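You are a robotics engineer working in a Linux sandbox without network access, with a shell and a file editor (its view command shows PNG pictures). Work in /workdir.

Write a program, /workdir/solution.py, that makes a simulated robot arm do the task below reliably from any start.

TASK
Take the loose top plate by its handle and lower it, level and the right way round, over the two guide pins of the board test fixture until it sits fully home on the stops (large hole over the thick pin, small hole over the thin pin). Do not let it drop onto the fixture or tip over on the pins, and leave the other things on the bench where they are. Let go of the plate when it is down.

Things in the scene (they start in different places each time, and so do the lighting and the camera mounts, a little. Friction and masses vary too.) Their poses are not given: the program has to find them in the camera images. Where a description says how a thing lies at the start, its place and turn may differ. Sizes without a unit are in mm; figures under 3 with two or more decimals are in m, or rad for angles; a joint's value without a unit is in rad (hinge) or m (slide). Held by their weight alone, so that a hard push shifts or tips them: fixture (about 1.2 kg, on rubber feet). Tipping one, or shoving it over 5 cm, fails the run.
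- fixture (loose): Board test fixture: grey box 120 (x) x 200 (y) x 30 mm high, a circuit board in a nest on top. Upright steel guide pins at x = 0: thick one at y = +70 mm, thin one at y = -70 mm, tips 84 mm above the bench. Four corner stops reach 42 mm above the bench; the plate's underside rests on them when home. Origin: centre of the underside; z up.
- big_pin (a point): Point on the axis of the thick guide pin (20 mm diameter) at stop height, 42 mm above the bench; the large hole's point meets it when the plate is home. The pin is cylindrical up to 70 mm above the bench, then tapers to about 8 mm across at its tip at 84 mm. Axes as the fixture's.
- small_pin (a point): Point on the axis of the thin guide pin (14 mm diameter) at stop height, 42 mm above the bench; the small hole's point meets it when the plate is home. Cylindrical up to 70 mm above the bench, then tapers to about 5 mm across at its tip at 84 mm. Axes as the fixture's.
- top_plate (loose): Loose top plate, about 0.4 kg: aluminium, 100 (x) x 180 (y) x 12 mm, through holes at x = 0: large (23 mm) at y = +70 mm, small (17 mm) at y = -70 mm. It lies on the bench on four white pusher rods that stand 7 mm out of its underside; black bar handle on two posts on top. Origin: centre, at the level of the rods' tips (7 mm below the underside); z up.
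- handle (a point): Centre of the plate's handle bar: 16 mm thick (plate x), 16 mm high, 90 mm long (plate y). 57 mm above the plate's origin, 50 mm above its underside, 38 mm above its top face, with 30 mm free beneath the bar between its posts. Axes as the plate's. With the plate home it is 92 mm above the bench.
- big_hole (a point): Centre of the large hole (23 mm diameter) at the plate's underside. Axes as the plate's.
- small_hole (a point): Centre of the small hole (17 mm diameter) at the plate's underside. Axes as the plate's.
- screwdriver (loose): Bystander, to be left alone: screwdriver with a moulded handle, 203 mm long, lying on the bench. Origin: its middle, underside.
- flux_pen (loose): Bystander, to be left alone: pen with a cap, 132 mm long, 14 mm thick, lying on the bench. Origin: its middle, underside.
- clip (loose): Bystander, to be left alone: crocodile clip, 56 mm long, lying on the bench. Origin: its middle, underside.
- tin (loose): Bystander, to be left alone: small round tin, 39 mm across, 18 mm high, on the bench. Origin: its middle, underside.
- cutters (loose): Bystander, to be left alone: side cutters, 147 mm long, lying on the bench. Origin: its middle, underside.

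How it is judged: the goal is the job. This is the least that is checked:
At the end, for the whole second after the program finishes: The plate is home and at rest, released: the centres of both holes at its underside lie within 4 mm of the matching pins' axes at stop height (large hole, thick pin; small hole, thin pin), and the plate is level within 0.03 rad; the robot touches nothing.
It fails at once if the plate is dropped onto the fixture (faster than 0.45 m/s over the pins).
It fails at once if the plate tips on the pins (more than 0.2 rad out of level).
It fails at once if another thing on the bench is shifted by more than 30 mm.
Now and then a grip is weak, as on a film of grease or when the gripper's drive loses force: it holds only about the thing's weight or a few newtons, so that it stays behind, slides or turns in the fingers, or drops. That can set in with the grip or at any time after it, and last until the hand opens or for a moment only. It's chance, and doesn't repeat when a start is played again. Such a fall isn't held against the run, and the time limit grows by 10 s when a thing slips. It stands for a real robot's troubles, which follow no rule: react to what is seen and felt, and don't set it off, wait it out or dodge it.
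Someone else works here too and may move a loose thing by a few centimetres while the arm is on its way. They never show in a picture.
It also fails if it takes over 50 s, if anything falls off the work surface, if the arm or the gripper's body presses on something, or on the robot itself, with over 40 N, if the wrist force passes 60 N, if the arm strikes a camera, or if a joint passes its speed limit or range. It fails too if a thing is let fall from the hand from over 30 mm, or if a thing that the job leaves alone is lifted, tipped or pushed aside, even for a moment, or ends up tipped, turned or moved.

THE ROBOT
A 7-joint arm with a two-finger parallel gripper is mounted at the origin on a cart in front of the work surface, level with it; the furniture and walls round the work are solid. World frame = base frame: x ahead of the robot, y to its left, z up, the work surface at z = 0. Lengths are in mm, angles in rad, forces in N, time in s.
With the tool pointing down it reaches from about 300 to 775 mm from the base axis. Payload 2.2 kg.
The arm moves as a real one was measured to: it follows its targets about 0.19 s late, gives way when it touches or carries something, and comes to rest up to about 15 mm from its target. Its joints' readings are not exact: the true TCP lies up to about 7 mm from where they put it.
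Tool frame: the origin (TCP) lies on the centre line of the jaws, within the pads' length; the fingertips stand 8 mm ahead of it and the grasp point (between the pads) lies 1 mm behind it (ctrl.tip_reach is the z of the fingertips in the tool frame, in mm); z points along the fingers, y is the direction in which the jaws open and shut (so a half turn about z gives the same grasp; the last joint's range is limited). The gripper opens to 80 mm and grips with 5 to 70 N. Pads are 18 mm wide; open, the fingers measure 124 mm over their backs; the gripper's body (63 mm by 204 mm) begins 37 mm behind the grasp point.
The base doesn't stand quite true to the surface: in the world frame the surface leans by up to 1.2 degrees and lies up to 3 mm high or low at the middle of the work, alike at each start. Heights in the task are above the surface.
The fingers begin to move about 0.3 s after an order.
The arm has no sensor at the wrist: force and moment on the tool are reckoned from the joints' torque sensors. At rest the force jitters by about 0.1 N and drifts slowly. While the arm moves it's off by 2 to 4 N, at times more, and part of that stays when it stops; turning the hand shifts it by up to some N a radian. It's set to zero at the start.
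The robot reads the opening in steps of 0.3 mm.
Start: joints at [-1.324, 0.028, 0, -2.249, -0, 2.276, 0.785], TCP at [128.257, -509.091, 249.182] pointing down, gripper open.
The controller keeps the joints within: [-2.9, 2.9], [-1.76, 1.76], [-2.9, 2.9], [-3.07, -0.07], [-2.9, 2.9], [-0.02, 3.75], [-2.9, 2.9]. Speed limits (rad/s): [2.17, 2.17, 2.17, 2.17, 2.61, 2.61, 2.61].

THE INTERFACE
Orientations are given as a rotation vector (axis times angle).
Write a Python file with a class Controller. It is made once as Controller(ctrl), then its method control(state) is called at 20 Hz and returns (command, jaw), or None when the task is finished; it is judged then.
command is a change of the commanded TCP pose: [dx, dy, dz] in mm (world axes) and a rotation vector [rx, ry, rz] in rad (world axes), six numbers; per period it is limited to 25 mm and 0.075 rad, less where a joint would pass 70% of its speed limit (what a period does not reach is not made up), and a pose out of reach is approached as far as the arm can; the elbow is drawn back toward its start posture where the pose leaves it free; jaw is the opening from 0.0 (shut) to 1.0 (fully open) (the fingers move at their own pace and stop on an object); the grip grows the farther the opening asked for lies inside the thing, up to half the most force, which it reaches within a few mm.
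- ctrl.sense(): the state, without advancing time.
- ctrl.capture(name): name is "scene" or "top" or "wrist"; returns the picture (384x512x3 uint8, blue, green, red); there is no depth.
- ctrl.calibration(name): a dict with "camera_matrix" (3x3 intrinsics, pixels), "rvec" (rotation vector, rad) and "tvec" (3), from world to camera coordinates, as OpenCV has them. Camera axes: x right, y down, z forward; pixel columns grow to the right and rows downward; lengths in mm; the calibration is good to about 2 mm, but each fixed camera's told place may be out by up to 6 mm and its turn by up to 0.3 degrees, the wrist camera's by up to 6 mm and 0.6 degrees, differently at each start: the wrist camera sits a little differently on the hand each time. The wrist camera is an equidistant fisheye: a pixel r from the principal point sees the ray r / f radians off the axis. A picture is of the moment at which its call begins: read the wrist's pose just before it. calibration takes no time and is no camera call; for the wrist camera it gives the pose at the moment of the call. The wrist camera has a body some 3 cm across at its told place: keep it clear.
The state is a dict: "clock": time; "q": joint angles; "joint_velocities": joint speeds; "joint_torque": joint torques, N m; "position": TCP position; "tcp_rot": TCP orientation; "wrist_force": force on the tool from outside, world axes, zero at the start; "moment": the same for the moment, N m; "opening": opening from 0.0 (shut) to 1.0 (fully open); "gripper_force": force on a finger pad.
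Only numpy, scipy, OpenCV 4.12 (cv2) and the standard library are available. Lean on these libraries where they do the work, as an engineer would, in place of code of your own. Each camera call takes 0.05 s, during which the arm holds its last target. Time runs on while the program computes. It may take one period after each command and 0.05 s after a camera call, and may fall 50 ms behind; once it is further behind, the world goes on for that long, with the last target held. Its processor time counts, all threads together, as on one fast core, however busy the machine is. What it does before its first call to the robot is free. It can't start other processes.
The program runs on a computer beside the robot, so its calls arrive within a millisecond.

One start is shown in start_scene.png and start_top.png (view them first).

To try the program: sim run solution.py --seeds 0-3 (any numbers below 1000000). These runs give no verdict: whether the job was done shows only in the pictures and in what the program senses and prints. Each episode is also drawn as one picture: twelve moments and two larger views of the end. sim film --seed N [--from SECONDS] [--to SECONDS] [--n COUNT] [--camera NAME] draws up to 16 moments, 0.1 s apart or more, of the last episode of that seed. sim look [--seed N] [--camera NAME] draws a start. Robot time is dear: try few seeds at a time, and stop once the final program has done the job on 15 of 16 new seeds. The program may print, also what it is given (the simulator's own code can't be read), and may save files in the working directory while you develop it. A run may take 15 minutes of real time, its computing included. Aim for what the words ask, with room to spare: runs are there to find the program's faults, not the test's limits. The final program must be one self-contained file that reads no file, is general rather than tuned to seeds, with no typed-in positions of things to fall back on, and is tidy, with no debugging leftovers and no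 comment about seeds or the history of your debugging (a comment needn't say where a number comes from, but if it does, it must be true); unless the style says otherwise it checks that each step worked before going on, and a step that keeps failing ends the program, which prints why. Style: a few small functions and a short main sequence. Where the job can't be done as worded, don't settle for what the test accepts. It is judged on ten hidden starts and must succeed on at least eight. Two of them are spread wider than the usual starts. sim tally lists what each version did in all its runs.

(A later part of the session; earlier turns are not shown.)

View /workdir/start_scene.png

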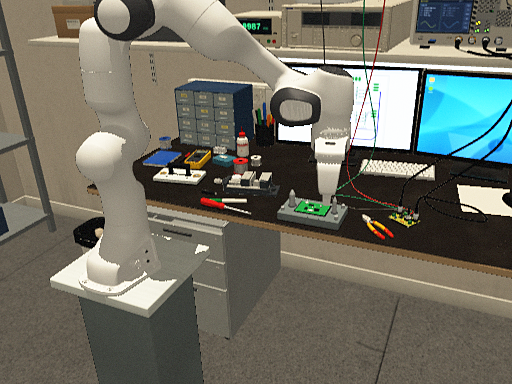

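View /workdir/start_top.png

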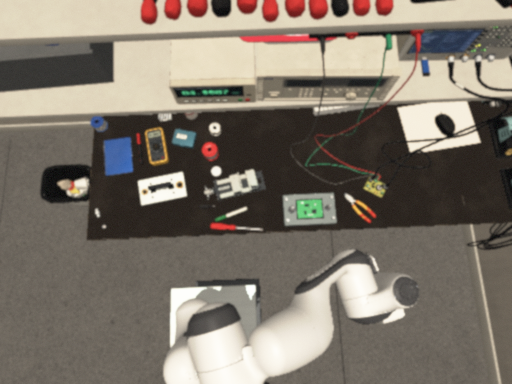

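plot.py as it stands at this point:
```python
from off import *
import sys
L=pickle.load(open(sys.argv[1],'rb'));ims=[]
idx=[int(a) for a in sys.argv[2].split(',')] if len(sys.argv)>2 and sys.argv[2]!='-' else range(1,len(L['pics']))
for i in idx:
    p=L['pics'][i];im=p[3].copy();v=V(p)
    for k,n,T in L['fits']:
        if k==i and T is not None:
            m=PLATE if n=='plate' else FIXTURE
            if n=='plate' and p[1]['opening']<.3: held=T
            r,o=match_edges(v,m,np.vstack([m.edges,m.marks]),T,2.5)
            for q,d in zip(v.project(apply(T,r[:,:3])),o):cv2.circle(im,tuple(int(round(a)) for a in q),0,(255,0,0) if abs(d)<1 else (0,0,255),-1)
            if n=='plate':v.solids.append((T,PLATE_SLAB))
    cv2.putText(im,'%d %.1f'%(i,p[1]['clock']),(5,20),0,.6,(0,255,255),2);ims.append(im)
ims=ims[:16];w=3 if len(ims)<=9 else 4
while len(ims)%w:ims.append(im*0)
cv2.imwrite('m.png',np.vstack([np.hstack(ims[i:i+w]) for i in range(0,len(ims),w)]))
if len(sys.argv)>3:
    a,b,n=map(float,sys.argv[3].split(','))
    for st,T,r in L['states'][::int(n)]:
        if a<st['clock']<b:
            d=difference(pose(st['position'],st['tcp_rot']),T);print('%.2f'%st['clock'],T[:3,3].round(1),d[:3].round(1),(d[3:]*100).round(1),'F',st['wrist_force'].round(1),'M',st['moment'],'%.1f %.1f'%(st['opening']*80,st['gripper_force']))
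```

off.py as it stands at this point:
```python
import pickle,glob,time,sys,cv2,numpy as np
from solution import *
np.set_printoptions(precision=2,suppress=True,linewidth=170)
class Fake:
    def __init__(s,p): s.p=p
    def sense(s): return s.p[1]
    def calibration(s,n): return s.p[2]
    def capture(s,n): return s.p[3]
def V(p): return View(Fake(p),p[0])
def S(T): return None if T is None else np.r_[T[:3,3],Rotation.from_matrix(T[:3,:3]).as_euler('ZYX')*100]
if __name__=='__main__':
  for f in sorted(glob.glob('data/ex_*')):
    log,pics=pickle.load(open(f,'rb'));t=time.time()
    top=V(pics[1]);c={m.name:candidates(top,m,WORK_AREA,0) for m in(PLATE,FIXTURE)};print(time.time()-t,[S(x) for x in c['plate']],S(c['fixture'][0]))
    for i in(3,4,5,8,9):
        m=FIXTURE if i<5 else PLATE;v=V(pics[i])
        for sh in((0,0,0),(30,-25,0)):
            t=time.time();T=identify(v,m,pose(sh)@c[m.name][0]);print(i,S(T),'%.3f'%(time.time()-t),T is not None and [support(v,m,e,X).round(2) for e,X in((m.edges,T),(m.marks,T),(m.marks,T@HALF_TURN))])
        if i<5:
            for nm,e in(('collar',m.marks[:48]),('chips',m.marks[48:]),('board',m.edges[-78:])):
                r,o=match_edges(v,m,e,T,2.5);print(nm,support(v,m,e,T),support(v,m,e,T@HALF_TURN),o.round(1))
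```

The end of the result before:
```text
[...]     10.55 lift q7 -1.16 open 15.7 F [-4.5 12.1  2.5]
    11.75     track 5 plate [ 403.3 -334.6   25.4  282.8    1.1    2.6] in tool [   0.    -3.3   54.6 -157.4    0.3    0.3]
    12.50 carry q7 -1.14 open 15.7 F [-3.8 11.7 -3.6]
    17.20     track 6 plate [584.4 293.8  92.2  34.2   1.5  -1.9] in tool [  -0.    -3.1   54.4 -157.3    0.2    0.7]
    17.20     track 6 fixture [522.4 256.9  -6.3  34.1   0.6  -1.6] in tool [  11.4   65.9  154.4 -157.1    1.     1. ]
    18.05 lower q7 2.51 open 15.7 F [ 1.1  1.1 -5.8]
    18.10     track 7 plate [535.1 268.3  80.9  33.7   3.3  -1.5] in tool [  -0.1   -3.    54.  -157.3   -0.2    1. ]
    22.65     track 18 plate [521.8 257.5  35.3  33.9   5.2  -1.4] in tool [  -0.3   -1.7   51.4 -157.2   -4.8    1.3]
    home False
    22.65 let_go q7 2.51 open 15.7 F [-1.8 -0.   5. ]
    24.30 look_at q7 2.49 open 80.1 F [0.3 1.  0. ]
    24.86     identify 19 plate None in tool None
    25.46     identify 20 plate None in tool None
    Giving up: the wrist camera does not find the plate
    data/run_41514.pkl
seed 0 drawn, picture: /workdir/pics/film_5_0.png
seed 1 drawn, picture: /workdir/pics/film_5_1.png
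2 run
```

```bash
cd /workdir; python3 plot.py data/run_51536.pkl 4,5,6,7,10,13,16,18,19 15,21,2; cp m.png m0.png; python3 plot.py data/run_41514.pkl 4,5,6,7,10,13,16,18,19 17,23.5,2
```

View /workdir/m0.png

View /workdir/m.png

View /workdir/pics/film_5_1.png

```text
15.10 [ 528.2 -470.8  162.7] [ 3.6  1.6 -0.6] [ 0.4 -0.1  0.3] F [ -9.  -14.2  -3.6] M [-2.46  1.59  0.79] 15.7 35.0
15.25 [ 524.1 -467.6  161.9] [ 6.9 -2.4  0.2] [ 0.4 -0.4  0.2] F [ -9.  -14.6  -3.2] M [-2.52  1.59  0.8 ] 15.7 35.0
15.35 [ 516.6 -461.9  160.4] [14.  -8.6  1.7] [ 0.3 -0.8  0.1] F [ -8.9 -14.8  -3.5] M [-2.55  1.56  0.79] 15.7 35.0
15.45 [ 506.7 -454.4  158.4] [ 23.1 -16.1   2.9] [ 0.3 -1.2  0. ] F [ -8.5 -14.8  -3. ] M [-2.56  1.5   0.8 ] 15.7 35.0
15.55 [ 496.1 -446.2  156.3] [ 30.  -21.7   1.8] [ 0.9 -1.1 -0.1] F [ -8.2 -16.1  -3.8] M [-2.76  1.43  0.85] 15.7 35.0
15.65 [ 486.3 -438.6  154.3] [ 32.7 -23.8  -0.2] [ 1.6 -0.7 -0.2] F [ -6.7 -14.6  -4.3] M [-2.51  1.16  0.79] 15.7 35.0
15.75 [ 478.8 -432.8  152.8] [ 31.1 -22.8  -1.6] [ 1.9 -0.4 -0.1] F [ -7.8 -14.6  -3.6] M [-2.51  1.35  0.85] 15.7 35.0
15.85 [ 474.8 -429.6  152. ] [ 25.  -18.1  -2.2] [ 1.9 -0.2  0.1] F [ -9.9 -14.7  -3.2] M [-2.55  1.68  0.93] 15.7 35.0
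15.95 [ 474.2 -429.2  151.7] [ 15.6 -10.7  -1.8] [1.8 0.2 0.4] F [ -8.7 -13.6  -3.5] M [-2.37  1.44  0.87] 15.7 35.0
16.10 [ 474.2 -429.3  150. ] [ 4.3 -2.   2. ] [1.6 0.4 0.6] F [ -9.  -13.6  -3.6] M [-2.38  1.49  0.88] 15.7 35.0
16.20 [ 474.1 -429.3  147.7] [0.5 0.9 6. ] [1.4 0.4 0.7] F [ -8.4 -14.6  -3.3] M [-2.54  1.39  0.89] 15.7 35.0
16.30 [ 474.  -429.3  146.1] [-1.5  2.3  7.9] [1.1 0.2 0.7] F [ -8.9 -14.5  -2.6] M [-2.48  1.5   0.89] 15.7 35.0
16.40 [ 474.  -429.3  145.8] [-2.7  2.7  6.4] [0.8 0.  0.8] F [ -9.3 -14.9  -3.1] M [-2.54  1.56  0.9 ] 15.7 35.0
16.50 [ 474.  -429.3  145.8] [-3.8  3.1  4.4] [ 0.6 -0.   0.8] F [ -7.9 -13.9  -3.6] M [-2.39  1.31  0.82] 15.7 35.0
16.60 [ 474.  -429.3  145.8] [-4.5  3.2  3.3] [ 0.5 -0.   0.9] F [ -7.9 -13.8  -3.4] M [-2.36  1.33  0.81] 15.7 35.0
16.70 [ 474.  -429.3  145.8] [-4.5  3.   3.2] [ 0.4 -0.1  0.9] F [ -8.4 -13.6  -3.4] M [-2.33  1.42  0.82] 15.7 35.0
16.80 [ 474.  -429.3  145.8] [-4.4  2.8  3.3] [ 0.3 -0.2  0.9] F [ -8.2 -13.7  -3.9] M [-2.36  1.36  0.81] 15.7 35.0
16.90 [ 474.  -429.3  145.8] [-4.3  2.7  3.3] [ 0.3 -0.2  0.9] F [ -7.9 -13.9  -3.6] M [-2.4   1.32  0.82] 15.7 35.0
17.00 [ 474.  -429.3  145.8] [-4.3  2.6  3.4] [ 0.2 -0.2  0.7] F [ -8.1 -14.3  -3.7] M [-2.45  1.34  0.83] 15.7 35.0
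17.10 [ 474.  -429.3  145.8] [-4.3  2.5  3.4] [ 0.2 -0.2  0.6] F [ -8.  -13.9  -3.3] M [-2.39  1.35  0.81] 15.7 35.0
17.20 [ 474.  -429.3  145.8] [-4.3  2.5  3.2] [ 0.1 -0.2  0.4] F [ -8.2 -14.   -3.4] M [-2.39  1.38  0.82] 15.7 35.0
17.30 [ 474.  -429.3  145.8] [-4.3  2.4  2.7] [ 0.1 -0.2  0.2] F [ -8.2 -14.2  -3.5] M [-2.43  1.36  0.83] 15.7 35.0
17.40 [ 474.  -429.3  145.8] [-4.3  2.4  1.8] [ 0.1 -0.1  0.1] F [ -8.4 -15.   -3.5] M [-2.56  1.39  0.87] 15.7 35.0
17.50 [ 474.  -429.3  145.8] [-4.2  2.3  1. ] [ 0.1 -0.1  0.1] F [ -9.  -16.   -3.8] M [-2.74  1.47  0.92] 15.7 35.0
17.60 [ 474.  -429.3  145.8] [-3.9  2.   0.4] [ 0.1 -0.1 -0. ] F [ -9.5 -15.5  -4.9] M [-2.69  1.53  0.92] 15.7 35.0
17.70 [ 474.  -429.3  145.8] [-3.1  1.5  0.1] [ 0.  -0.1 -0. ] F [ -9.8 -14.9  -4.6] M [-2.59  1.61  0.91] 15.7 35.0
17.80 [ 474.  -429.3  145.8] [-2.2  0.9 -0.1] [-0.1 -0.2 -0. ] F [-10.1 -14.   -4. ] M [-2.43  1.67  0.88] 15.7 35.0
17.90 [ 473.9 -429.3  144.3] [-1.2  0.5  1.3] [-0.1 -0.2 -0. ] F [ -9.7 -13.8  -4.5] M [-2.39  1.58  0.86] 15.7 35.0
18.00 [ 473.9 -429.4  141.3] [-0.4  0.2  4.2] [-0.2 -0.3 -0. ] F [ -9.3 -14.   -3.2] M [-2.4   1.57  0.85] 15.7 35.0
18.10 [ 473.8 -429.5  138.3] [0.1 0.2 6.5] [-0.2 -0.3 -0. ] F [ -8.8 -14.1  -2.7] M [-2.38  1.52  0.84] 15.7 35.0
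18.25 [ 473.7 -429.5  135.3] [-0.   0.4  6.5] [ 0.  0. -0.] F [ -9.5 -14.6  -3.5] M [-2.5   1.58  0.89] 15.7 35.0
18.35 [ 473.6 -429.6  132.3] [0.  0.5 6.9] [ 0.1  0.1 -0. ] F [ -8.8 -15.6  -3.5] M [-2.66  1.46  0.91] 15.7 35.0
18.50 [ 473.5 -429.7  129.3] [0.2 0.6 5.8] [ 0.1  0.1 -0. ] F [ -8.5 -15.   -1.9] M [-2.52  1.48  0.88] 15.7 35.0
18.60 [ 473.4 -429.7  126.3] [0.3 0.6 6.4] [ 0.1  0.1 -0. ] F [ -8.3 -14.9  -2.3] M [-2.52  1.42  0.87] 15.7 35.0
18.75 [ 473.3 -429.8  123.4] [0.5 0.6 5.8] [0.1 0.1 0. ] F [ -9.6 -14.3  -3.4] M [-2.45  1.62  0.89] 15.7 35.0
18.85 [ 473.2 -429.8  120.4] [0.7 0.5 6.6] [0.1 0.1 0. ] F [ -8.8 -14.5  -3.1] M [-2.49  1.48  0.87] 15.7 35.0
19.00 [ 473.1 -429.9  117.4] [0.7 0.4 6. ] [0.1 0.1 0. ] F [ -8.3 -15.3  -3.2] M [-2.6   1.4   0.88] 15.7 35.0
19.10 [ 473.  -430.   114.4] [0.7 0.4 6.7] [ 0.1  0.1 -0. ] F [ -7.7 -14.6  -2.7] M [-2.48  1.33  0.85] 15.7 35.0
19.25 [ 472.9 -430.   111.4] [0.7 0.4 6.1] [ 0.1  0.1 -0. ] F [ -8.2 -13.5  -2.8] M [-2.29  1.39  0.8 ] 15.7 35.0
19.35 [ 472.9 -430.1  108.4] [0.7 0.4 6.8] [ 0.1  0.1 -0. ] F [ -9.4 -14.4  -3.8] M [-2.47  1.56  0.88] 15.7 35.0
19.50 [ 472.8 -430.1  105.4] [0.7 0.4 6.2] [ 0.1  0.1 -0. ] F [ -8.4 -13.9  -3.2] M [-2.36  1.42  0.83] 15.7 35.0
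19.60 [ 472.7 -430.2  102.4] [0.7 0.4 6.9] [ 0.1  0.1 -0. ] F [ -7.6 -13.1  -2.6] M [-2.21  1.32  0.77] 15.7 35.0
19.75 [ 472.6 -430.3   99.4] [0.7 0.5 6.2] [ 0.1  0.1 -0. ] F [ -8.4 -13.4  -2. ] M [-2.25  1.46  0.81] 15.7 35.0
19.85 [ 472.5 -430.3   96.4] [0.7 0.5 7. ] [ 0.1  0.1 -0. ] F [ -8.7 -14.1  -2.4] M [-2.37  1.5   0.85] 15.7 35.0
20.00 [ 472.4 -430.4   93.4] [0.6 0.5 7. ] [ 0.   0.1 -0.1] F [-10.8 -11.3   3.8] M [-1.74  1.75  0.77] 15.7 35.0
20.10 [ 472.3 -430.5   90.4] [ 1.3  0.1 10. ] [-0.1 -0.1 -0.1] F [ -9.5 -12.5   1.3] M [-1.97  1.54  0.8 ] 15.7 35.0
20.25 [ 472.2 -430.5   87.4] [ 1.5  0.  12.9] [-0.2 -0.1 -0.1] F [ -9.9 -12.2   2.1] M [-1.92  1.6   0.79] 15.7 35.0
20.35 [ 472.1 -430.6   84.4] [ 1.7 -0.  15.8] [-0.2 -0.2 -0.1] F [-10.5 -11.9   4. ] M [-1.86  1.71  0.78] 15.7 35.0
20.55 [ 472.1 -430.6   84.4] [ 1.8 -0.1 15.6] [-0.3 -0.2 -0.1] F [-11.  -11.2   6.2] M [-1.71  1.79  0.77] 15.7 35.0
20.65 [ 472.1 -430.6   84.4] [ 1.8 -0.1 15.6] [-0.3 -0.2 -0.1] F [-10.9 -11.2   6.2] M [-1.71  1.79  0.76] 15.7 35.0
20.75 [ 472.1 -430.6   84.4] [ 1.8 -0.1 15.6] [-0.3 -0.2 -0.1] F [-10.9 -11.2   6.3] M [-1.7   1.78  0.76] 15.7 35.0
20.85 [ 472.1 -430.6   84.4] [ 1.7 -0.1 15. ] [-0.3 -0.2 -0.2] F [ -8.3 -14.    1. ] M [-2.35  1.46  0.81] 18.0 0.0
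20.95 [ 472.1 -430.6   84.4] [ 1.7 -0.5 11. ] [-0.4 -0.4 -0.2] F [ -8.7 -13.6  -0.6] M [-2.34  1.47  0.81] 26.4 0.0
17.10 [579.8 297.6 146.9] [ 2.1 -4.  -0.3] [-0.2 -0.1  0.4] F [ 0.7  1.1 -4.9] M [ 0.13 -0.04  0.08] 15.7 35.0
17.25 [577.8 296.3 146.7] [ 4.  -1.6 -0. ] [-0.2 -0.1 -0.2] F [ 0.6  1.6 -4.4] M [ 0.08 -0.05  0.06] 15.7 35.0
17.35 [572.  292.4 145.8] [9.8 2.3 0.9] [-0.3 -0.  -0.3] F [ 0.8  1.4 -4.8] M [ 0.08 -0.05  0.08] 15.7 35.0
17.45 [563.2 286.7 144.5] [18.6  8.   2.1] [-0.3  0.1 -0.4] F [ 1.   1.6 -4.3] M [ 0.1  -0.09  0.07] 15.7 35.0
17.55 [552.6 279.7 142.9] [27.9 14.2  2.2] [-0.6  0.6 -0.4] F [ 1.4  2.1 -4.1] M [ 0.15 -0.18  0.06] 15.7 35.0
17.65 [541.5 272.6 141.3] [33.7 18.6  0. ] [-1.1  1.7 -0.4] F [ 1.5  1.1 -5.2] M [ 0.16 -0.16  0.09] 15.7 35.0
17.75 [531.6 266.3 139.9] [35.2 20.6 -2.4] [-1.4  2.4 -0.4] F [ 2.1  3.  -5.2] M [ 0.19 -0.18  0.14] 15.7 35.0
17.85 [524.1 261.5 138.8] [32.1 19.9 -3.9] [-1.4  2.5 -0.4] F [ 2.5  2.1 -5.1] M [ 0.15 -0.17  0.21] 15.7 35.0
17.95 [520.  259.  138.2] [24.5 16.2 -4.1] [-1.2  2.4 -0.5] F [ 0.7  1.4 -5.8] M [ 0.16 -0.08  0.07] 15.7 35.0
18.05 [519.5 258.7 137.9] [13.9 10.4 -2.9] [-1.   2.1 -0.5] F [ 1.1  1.1 -5.8] M [ 0.14 -0.04  0.13] 15.7 35.0
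18.20 [519.5 258.7 136.1] [1.7 3.5 1.8] [-0.6  1.7 -0.6] F [ 1.2 -0.5 -4.3] M [-0.03  0.    0.17] 15.7 35.0
18.30 [519.5 258.7 133.7] [-2.2  1.3  6.3] [-0.3  1.5 -0.6] F [ 1.6  0.3 -4.6] M [ 0.04 -0.03  0.17] 15.7 35.0
18.40 [519.4 258.7 132. ] [-3.9  0.3  8.4] [ 0.1  1.2 -0.6] F [ 0.8  0.7 -3.9] M [ 0.02 -0.03  0.08] 15.7 35.0
18.50 [519.4 258.7 131.7] [-4.7 -0.2  7.1] [ 0.3  0.8 -0.6] F [ 0.1  0.9 -4.3] M [ 0.03 -0.01  0.03] 15.7 35.0
18.60 [519.4 258.7 131.7] [-5.5 -0.8  5.5] [ 0.4  0.5 -0.6] F [ 0.7  0.8 -5. ] M [ 0.06 -0.02  0.08] 15.7 35.0
18.70 [519.4 258.7 131.7] [-5.8 -1.2  4.7] [ 0.5  0.4 -0.7] F [ 1.2  0.9 -4.7] M [ 0.03 -0.03  0.12] 15.7 35.0
18.80 [519.4 258.7 131.7] [-5.7 -1.2  4.6] [ 0.5  0.3 -0.7] F [ 1.6  0.6 -4.9] M [ 0.06 -0.04  0.15] 15.7 35.0
18.90 [519.4 258.7 131.7] [-5.4 -1.2  4.8] [ 0.6  0.2 -0.7] F [ 1.3  0.2 -4.6] M [ 0.03 -0.05  0.12] 15.7 35.0
19.00 [519.4 258.7 131.7] [-5.2 -1.2  4.7] [ 0.6  0.1 -0.7] F [ 1.4 -0.  -4.5] M [ 0.01 -0.03  0.13] 15.7 35.0
19.10 [519.4 258.7 131.7] [-5.1 -1.2  4.3] [ 0.6  0.1 -0.7] F [ 1.4 -0.2 -4.6] M [ 0.02 -0.04  0.12] 15.7 35.0
19.20 [519.4 258.7 131.7] [-5.  -1.2  3.4] [ 0.6  0.1 -0.7] F [ 1.2 -0.1 -4. ] M [-0.02 -0.04  0.1 ] 15.7 35.0
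19.30 [519.4 258.7 131.7] [-5.1 -1.3  2.2] [ 0.6  0.1 -0.7] F [ 1.6  0.1 -4.7] M [ 0.03 -0.04  0.14] 15.7 35.0
19.40 [519.4 258.7 131.7] [-5.1 -1.3  1.1] [ 0.6  0.1 -0.7] F [ 2.2 -0.1 -4.9] M [ 0.03 -0.05  0.19] 15.7 35.0
19.50 [519.4 258.7 131.7] [-4.8 -1.2  0.3] [ 0.5  0.2 -0.7] F [ 1.5 -0.4 -4.5] M [-0.01 -0.03  0.13] 15.7 35.0
19.60 [519.4 258.7 131.7] [-4.  -0.9 -0.1] [ 0.5  0.2 -0.7] F [ 1.2 -0.2 -4.6] M [ 0.02 -0.03  0.11] 15.7 35.0
19.70 [519.4 258.7 131.7] [-3.  -0.4 -0.2] [ 0.6  0.1 -0.7] F [-0.  -0.2 -4.5] M [ 0.01 -0.   -0.  ] 15.7 35.0
19.80 [519.4 258.7 131.7] [-1.9  0.1 -0.2] [ 0.6 -0.  -0.7] F [ 0.3 -0.4 -5.1] M [ 0.07 -0.01  0.01] 15.7 35.0
19.90 [519.4 258.7 131.7] [-1.   0.4 -0.3] [ 0.6 -0.2 -0.6] F [ 0.4 -0.5 -5.4] M [ 0.07 -0.01  0.03] 15.7 35.0
20.00 [519.4 258.7 130.2] [-0.3  0.6  1.2] [ 0.5 -0.3 -0.5] F [ 0.4 -0.2 -5.3] M [ 0.08 -0.01  0.03] 15.7 35.0
20.10 [519.4 258.6 127.2] [0.2 0.7 4.1] [ 0.4 -0.3 -0.4] F [ 0.  -0.2 -5.5] M [ 0.1  0.  -0. ] 15.7 35.0
20.20 [519.4 258.6 124.2] [0.3 0.6 6.4] [ 0.3 -0.3 -0.3] F [ 0.1  0.1 -4.6] M [ 0.06 -0.01 -0.  ] 15.7 35.0
20.35 [519.4 258.5 121.2] [-0.3  0.2  6.5] [ 0.   0.1 -0.2] F [ 0.3  0.9 -5.7] M [0.15 0.   0.03] 15.7 35.0
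20.45 [519.4 258.4 118.2] [-0.6  0.   7.1] [-0.1  0.3 -0.2] F [ 1.3  0.7 -5.5] M [ 0.13 -0.03  0.11] 15.7 35.0
20.60 [519.4 258.4 115.2] [-0.6 -0.   6.2] [-0.2  0.3 -0.1] F [ 1.2 -0.1 -4. ] M [-0.04 -0.04  0.11] 15.7 35.0
20.70 [519.4 258.3 112.2] [-0.5 -0.   6.8] [-0.2  0.3 -0.1] F [ 0.9 -0.4 -3. ] M [-0.1  -0.04  0.06] 15.7 35.0
20.85 [519.4 258.3 109.2] [-0.3 -0.   6.1] [-0.1  0.2 -0.1] F [ 0.5 -0.3 -4.5] M [ 0.02 -0.02  0.04] 15.7 35.0
20.95 [519.4 258.2 106.2] [-0.2 -0.   6.8] [-0.1  0.2 -0.1] F [ 0.7  0.6 -4.3] M [ 0.04 -0.02  0.06] 15.7 35.0
21.10 [519.4 258.2 103.2] [-0.2 -0.1  6.3] [-0.1  0.1 -0.1] F [ 1.2 -0.2 -4.5] M [ 0.02 -0.04  0.11] 15.7 35.0
21.20 [519.4 258.1 100.2] [-0.2 -0.1  7. ] [-0.1  0.1 -0.1] F [ 2.3  0.2 -5.2] M [ 0.1  -0.06  0.2 ] 15.7 35.0
21.35 [519.4 258.1  97.2] [-0.2 -0.1  6.4] [-0.1  0.1 -0.1] F [ 0.9  0.9 -4.5] M [ 0.05 -0.02  0.08] 15.7 35.0
21.45 [519.4 258.   94.2] [-0.2 -0.1  7.1] [-0.1  0.1 -0. ] F [ 0.8  1.2 -3.9] M [ 0.02 -0.03  0.07] 15.7 35.0
21.60 [519.4 258.   91.2] [-0.2 -0.1  6.5] [-0.1  0.1 -0. ] F [ 1.7  1.  -3.8] M [-0.01 -0.05  0.15] 15.7 35.0
21.70 [519.4 257.9  88.2] [-0.2 -0.1  7.2] [-0.1  0.1 -0. ] F [ 0.2  0.8 -3.9] M [ 0.01 -0.02  0.03] 15.7 35.0
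21.85 [519.4 257.9  85.2] [-0.2 -0.1  6.6] [-0.1  0.1 -0. ] F [ 1.1  1.9 -3.8] M [ 0.   -0.03  0.11] 15.7 35.0
21.95 [519.4 257.8  82.2] [-0.2 -0.1  7.4] [-0.2  0.1 -0. ] F [ 0.2  0.7 -4.5] M [ 0.06 -0.01  0.02] 15.7 35.0
22.10 [519.4 257.8  79.2] [0.2 0.1 7.8] [-0.1  0.   0. ] F [ 0.3  1.1 -1.5] M [-0.02  0.23  0.03] 15.7 35.0
22.20 [519.4 257.7  76.2] [ 0.6  0.2 10.7] [-0.1 -0.   0. ] F [ 0.   0.6 -0.4] M [-0.05  0.34  0.04] 15.7 35.0
22.35 [519.4 257.7  73.2] [ 0.6  0.3 13.6] [-0.1 -0.1 -0. ] F [-0.1  0.5  1. ] M [-0.13  0.44  0.05] 15.7 35.0
22.45 [519.4 257.6  70.2] [ 0.7  0.4 16.6] [-0.1 -0.1 -0. ] F [-0.9  0.2  2.9] M [-0.22  0.64  0.03] 15.7 35.0
22.60 [519.4 257.6  68.7] [ 0.7  0.4 18. ] [-0.1 -0.1 -0. ] F [-1.8 -0.   5. ] M [-0.32  0.8   0.02] 15.7 35.0
22.75 [519.4 257.6  68.7] [ 0.7  0.4 18. ] [-0.  -0.1 -0. ] F [-2.1 -0.2  6.5] M [-0.37  0.93  0.  ] 15.7 35.0
22.85 [519.4 257.6  68.7] [ 0.7  0.4 18. ] [-0.  -0.1 -0. ] F [-2.1 -0.3  6.4] M [-0.38  0.93  0.01] 15.7 35.0
22.95 [519.4 257.6  68.7] [ 0.7  0.4 18. ] [-0.  -0.1 -0. ] F [-2.1 -0.2  6.5] M [-0.38  0.94  0.  ] 15.7 35.0
23.05 [519.4 257.6  68.7] [ 1.9  1.  16.2] [ 0.3 -0.7  0. ] F [-0.3  2.2  1.2] M [ 0.03 -0.01 -0.01] 22.0 0.0
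23.15 [519.4 257.6  68.7] [ 2.3  1.1 12.4] [ 0.3 -0.8  0. ] F [0.6 1.5 0.6] M [ 0.02 -0.01  0.06] 31.4 0.0
23.25 [519.4 257.6  68.7] [2.4 1.1 9.6] [ 0.3 -0.8  0. ] F [1.5 1.1 0.3] M [ 0.03 -0.04  0.14] 41.2 0.0
23.35 [519.4 257.6  71.7] [2.7 1.2 5.6] [ 0.2 -0.8  0. ] F [1.2 1.1 0.7] M [-0.   -0.03  0.11] 51.1 0.0
23.45 [519.4 257.6  80.3] [ 3.1  1.4 -2.8] [ 0.1 -0.9  0. ] F [1.4 1.4 0.7] M [ 0.01 -0.03  0.12] 61.1 0.0
```

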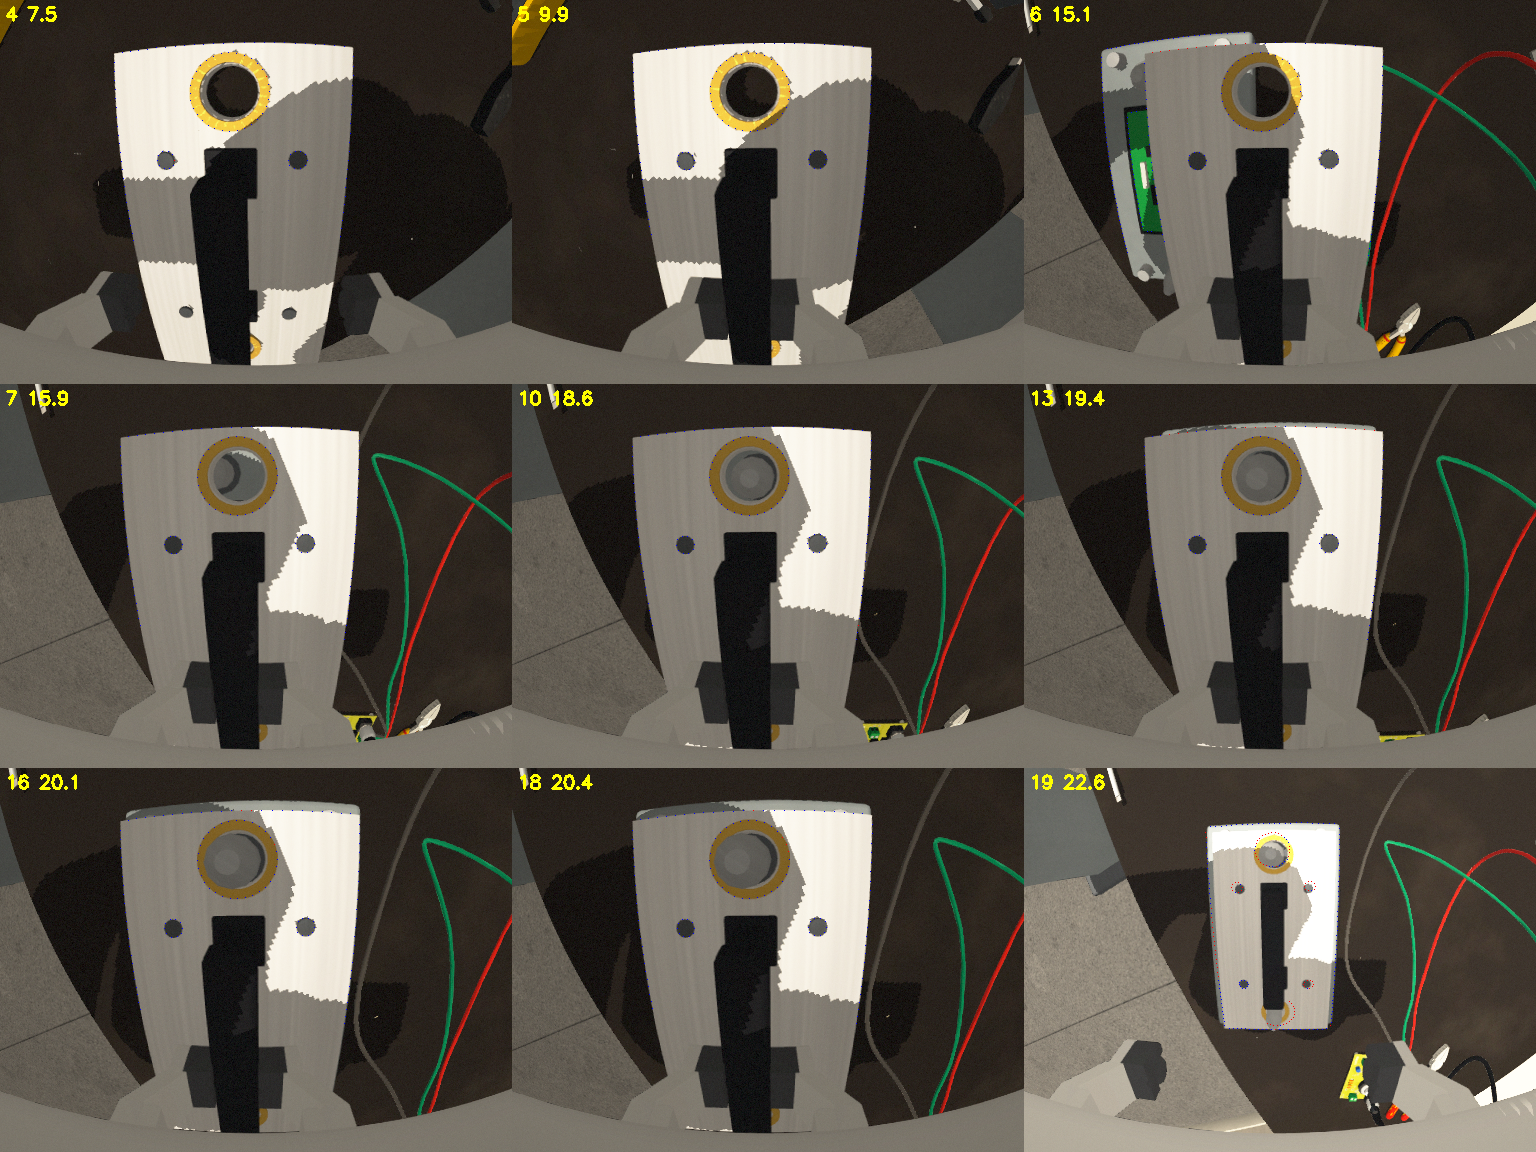

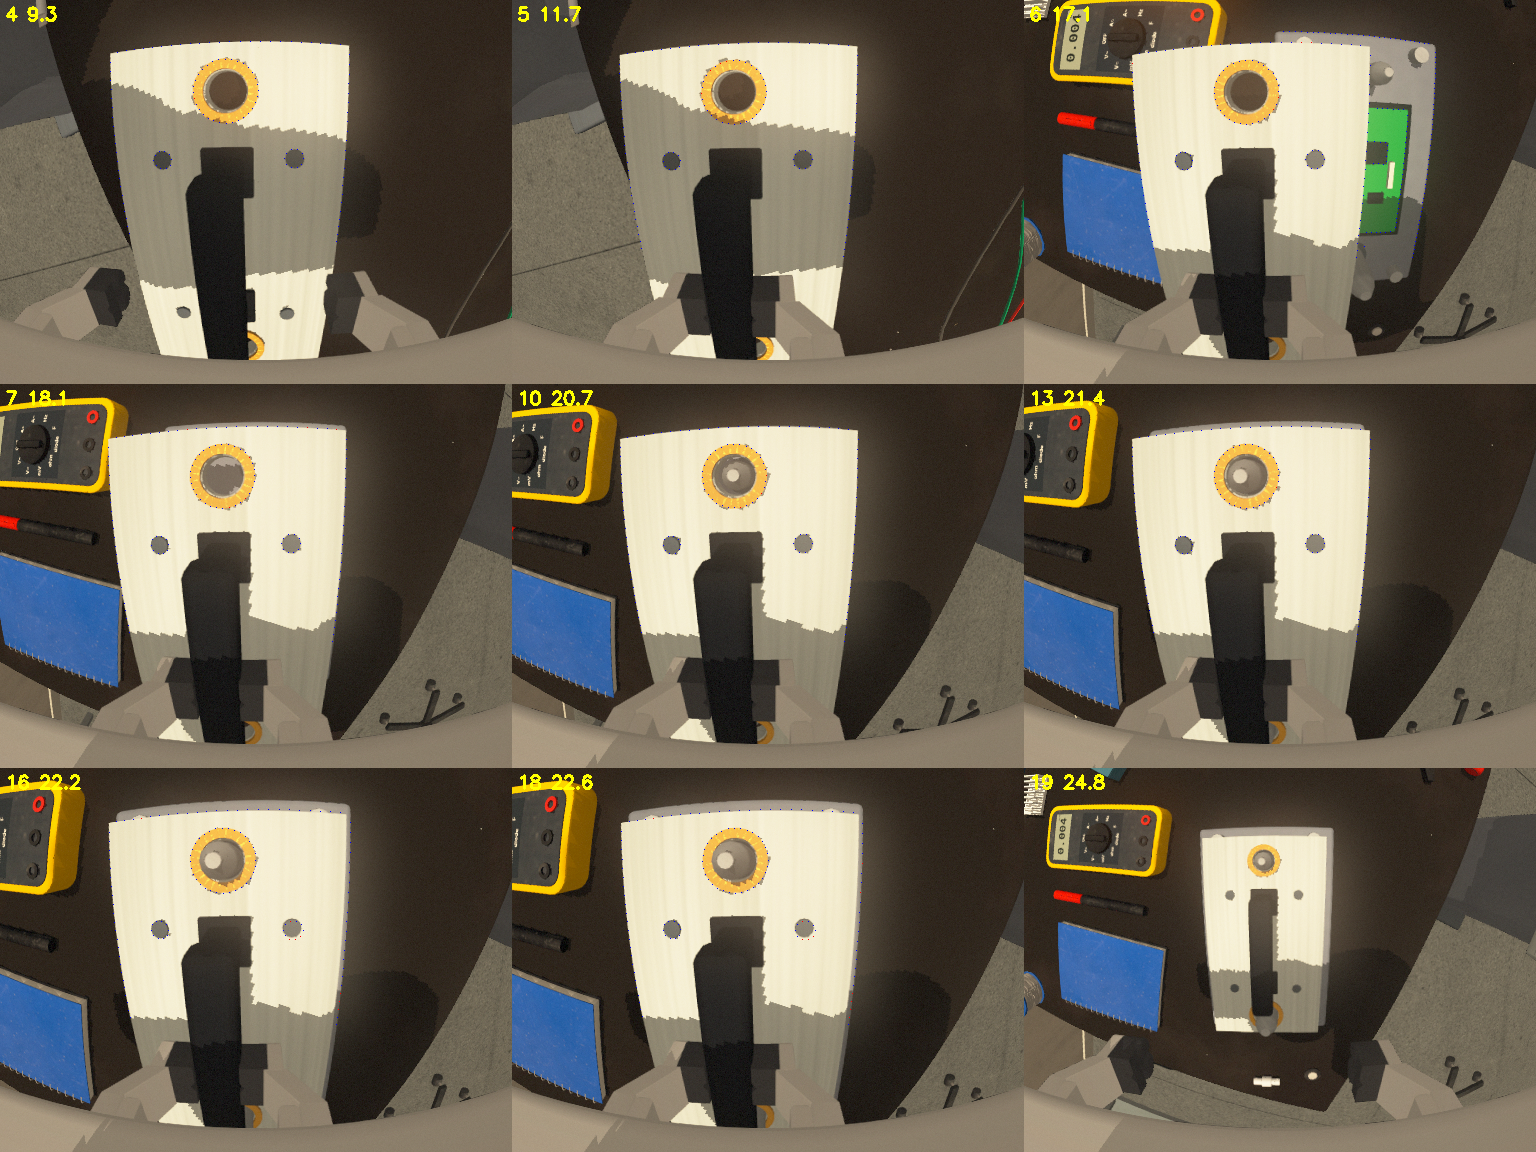

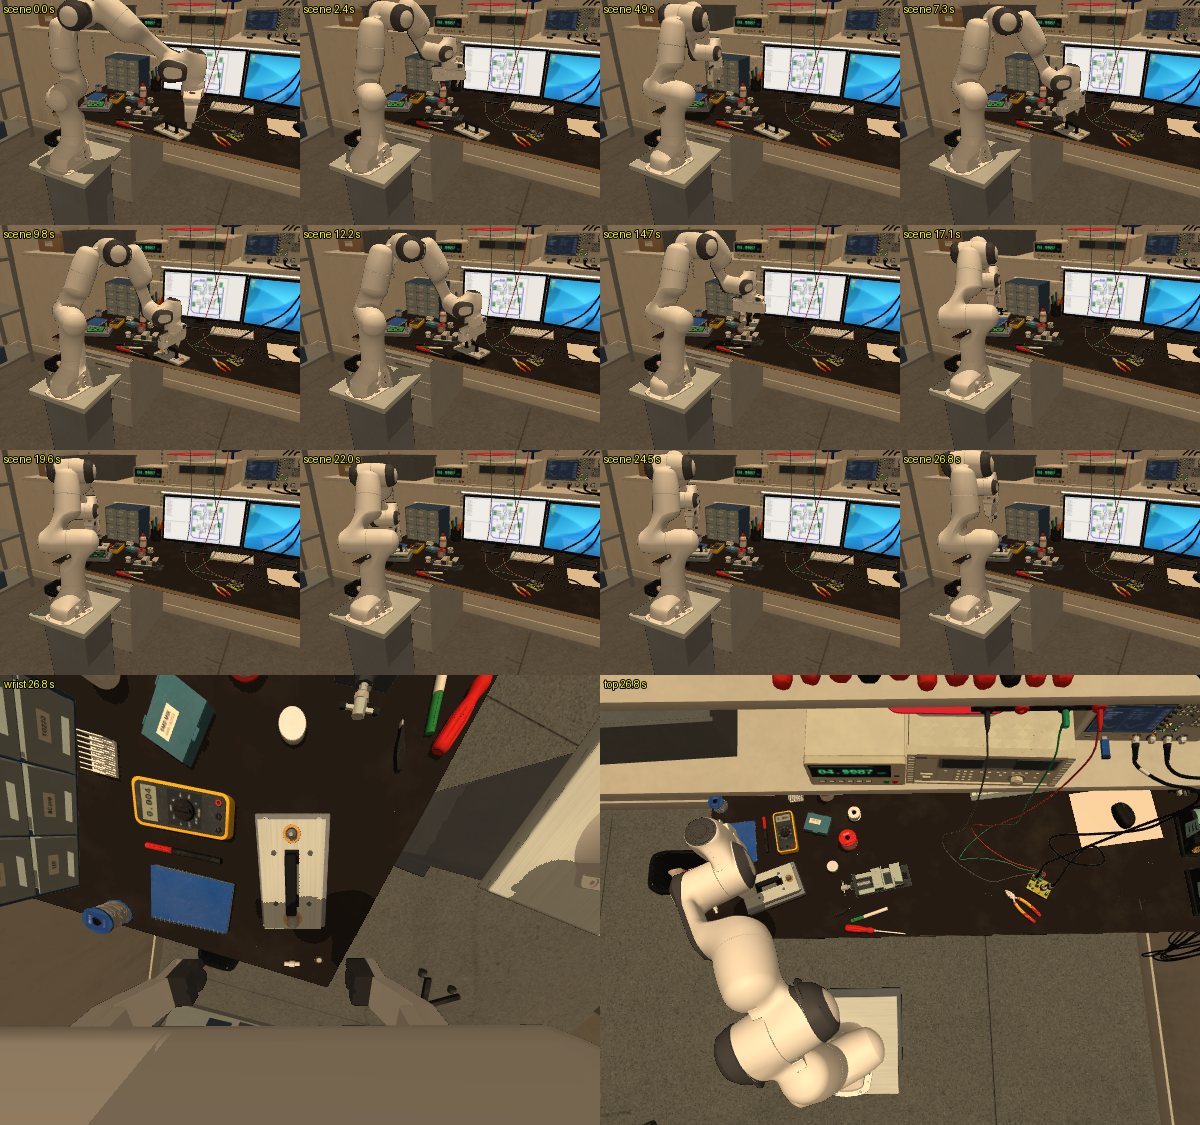

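```bash
cd /workdir; cat > cal.py <<'E'
from off import *
views=[]
for f in sorted(glob.glob('data/ex_*')):
    log,pics=pickle.load(open(f,'rb'));c=candidates(V(pics[1]),FIXTURE,WORK_AREA,0)[0]
    for i in(3,4): v=V(pics[i]);views.append((v,identify(v,FIXTURE,c)))
for f in sorted(glob.glob('data/run_*')):
    L=pickle.load(open(f,'rb'))
    for k,n,T in L['fits']:
        if n=='plate':P=T
        elif T is not None:
            v=V(L['pics'][k])
            if k>1:v.solids.append((P,PLATE_SLAB))
            views.append((v,T))
n0=len(rectangle((0,0,0),60,100,BRIGHT,inset=6));obs=[]
for v,T in views:
    r,o=match_edges(v,FIXTURE,FIXTURE.edges,T,2.5);k=abs(o)<1.2;r,o=r[k],o[k];p,n=r[:,:3],r[:,3:6]
    seen=v.project(apply(T,p+n*o[:,None]));al=v.project(apply(T,p+np.cross(n,(0,0,1))))-v.project(apply(T,p))
    obs.append((p,n,seen,al[:,::-1]*(1,-1)/np.linalg.norm(al,axis=1,keepdims=True),r[:,7]>.9))
def res(x):
    out=[]
    for j,((v,T),(p,n,seen,ac,b)) in enumerate(zip(views,obs)):
        q=p.copy();q[b,2]+=x[0];q[b,:2]+=n[b,:2]*x[1:3]+x[3:5];q[~b,1]+=n[~b,1]*x[5]
        s=x[6+6*j:12+6*j];out.append(((v.project(apply(T@pose(s[:3],s[3:]),q))-seen)*ac).sum(1))
    return np.concatenate(out)
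r=least_squares(res,np.zeros(6+6*len(views)),loss='cauchy',f_scale=.4,x_scale='jac');print(r.x[:6],r.fun.std())
for j,(v,T) in enumerate(views):
    s=r.x[6+6*j:12+6*j];print(S(T),S(T@pose(s[:3],s[3:])))
E
python3 cal.py
```

```text
[-0.65  0.27  0.33  0.08  0.03  0.3 ] 0.22865064707127408
[517.98 250.76  -6.03  34.17   1.58  -2.19] [518.14 250.57  -6.26  34.25   1.01  -1.77]
[518.05 250.89  -5.71  34.37   1.35  -2.53] [518.15 250.73  -5.96  34.33   0.82  -2.04]
[ 472.54 -434.07    6.19  -40.33    1.     -3.11] [ 472.55 -434.32    5.85  -40.31    0.23   -2.79]
[ 472.98 -434.      6.13  -40.25    0.94   -3.08] [ 472.92 -434.32    6.02  -40.23    0.39   -2.82]
[517.83 250.89  -6.25  34.19   1.41  -1.95] [517.98 250.69  -6.54  34.12   0.91  -1.59]
[522.39 256.91  -6.29  34.12   0.64  -1.58] [522.23 257.1   -6.46  34.33   0.18  -1.91]
[ 470.82 -428.13    6.47  -40.41   -1.01   -2.09] [ 470.99 -427.95    6.27  -40.41   -1.44   -2.39]
[ 472.71 -433.21    6.76  -40.25    1.99   -3.08] [ 472.47 -433.48    6.67  -40.13    1.36   -3.18]
```

```bash
cd /workdir; python3 - <<'E'
from off import *
log,pics=pickle.load(open(sorted(glob.glob('data/ex_*'))[1],'rb'))
s,t=V(pics[0]),V(pics[1])
def ray(v,u): return v.to_camera[:3,:3].T@np.linalg.solve(v.K,[*u,1])
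a,b=ray(s,(421,62)),ray(t,(256,105))
k=np.linalg.solve(np.c_[a[[0,2]],-b[[0,2]]],(t.eye-s.eye)[[0,2]]);print('shelf edge',s.eye+k[0]*a)
E
cat solution.py > lim.py; cat >> lim.py <<'E'
np.set_printoptions(precision=2,suppress=True,linewidth=170)
def run(arm):
    for w in (2.6,2.8,2.95,3.1):
        g=from_polar([-.6,560,130,w,0,0])
        yield from arm.move(g); yield from arm.settle(1,1.0)
        print(w,arm.state['q'],difference(arm.tool,g)*[1,1,1,100,100,100])
    yield from arm.move(from_polar([-.6,560,130,2,0,0])); yield from arm.settle(1,1.0)
    print(arm.state['q'],difference(arm.tool,arm.target)*[1,1,1,100,100,100])
E
sim run lim.py --seeds 2
```

```text
shelf edge [ 641.41 -635.02  483.81]
seed 2: ran (11.0 s)
  peaks (forces smoothed over 0.04 s; joint_speed as a share of its limit): {'wrist_N': 0.73, 'joint_speed': 0.49}
  printed:
    2.6 [-0.68  0.34  0.08 -2.18 -0.06  2.52  2.64] [ 0.27 -1.7   0.17 -0.69  0.46  0.27]
    2.8 [-0.63  0.34  0.03 -2.18 -0.02  2.52  2.82] [ 0.91 -0.75 -0.26  0.01  0.04 -0.29]
    2.95 [-0.41  0.34 -0.19 -2.19  0.1   2.52  2.88] [ 0.3   0.12  0.85 -0.33 -0.03 -0.05]
    3.1 [-0.07  0.38 -0.52 -2.19  0.31  2.5   2.89] [-1.48 -0.11 -0.55 -0.57 -0.14 -0.29]
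    [-0.41  0.34 -0.19 -2.19  0.11  2.51  1.91] [-0.54 -0.19  0.08  0.35  0.    1.67]
seed 2 drawn, picture: /workdir/pics/film_6_2.png
1 run
```

```bash
cd /workdir; python3 - <<'E'
from off import *
log,pics=pickle.load(open(sorted(glob.glob('data/ex_*'))[1],'rb'))
out=[]
for p in pics[:2]:
    v=V(p);im=cv2.resize(p[3],None,fx=2,fy=2,interpolation=cv2.INTER_CUBIC)
    for x,z,c in((641,484,(0,0,255)),(641,460,(255,0,0)),(700,460,(0,255,0))):
        for q in v.project(np.array([(x,y,z) for y in range(-900,700,40)],float)):cv2.circle(im,tuple(int(a*2+1) for a in q),2,c,-1)
    out.append(im[:440])
cv2.imwrite('m.png',np.vstack(out))
E
```

View /workdir/m.png

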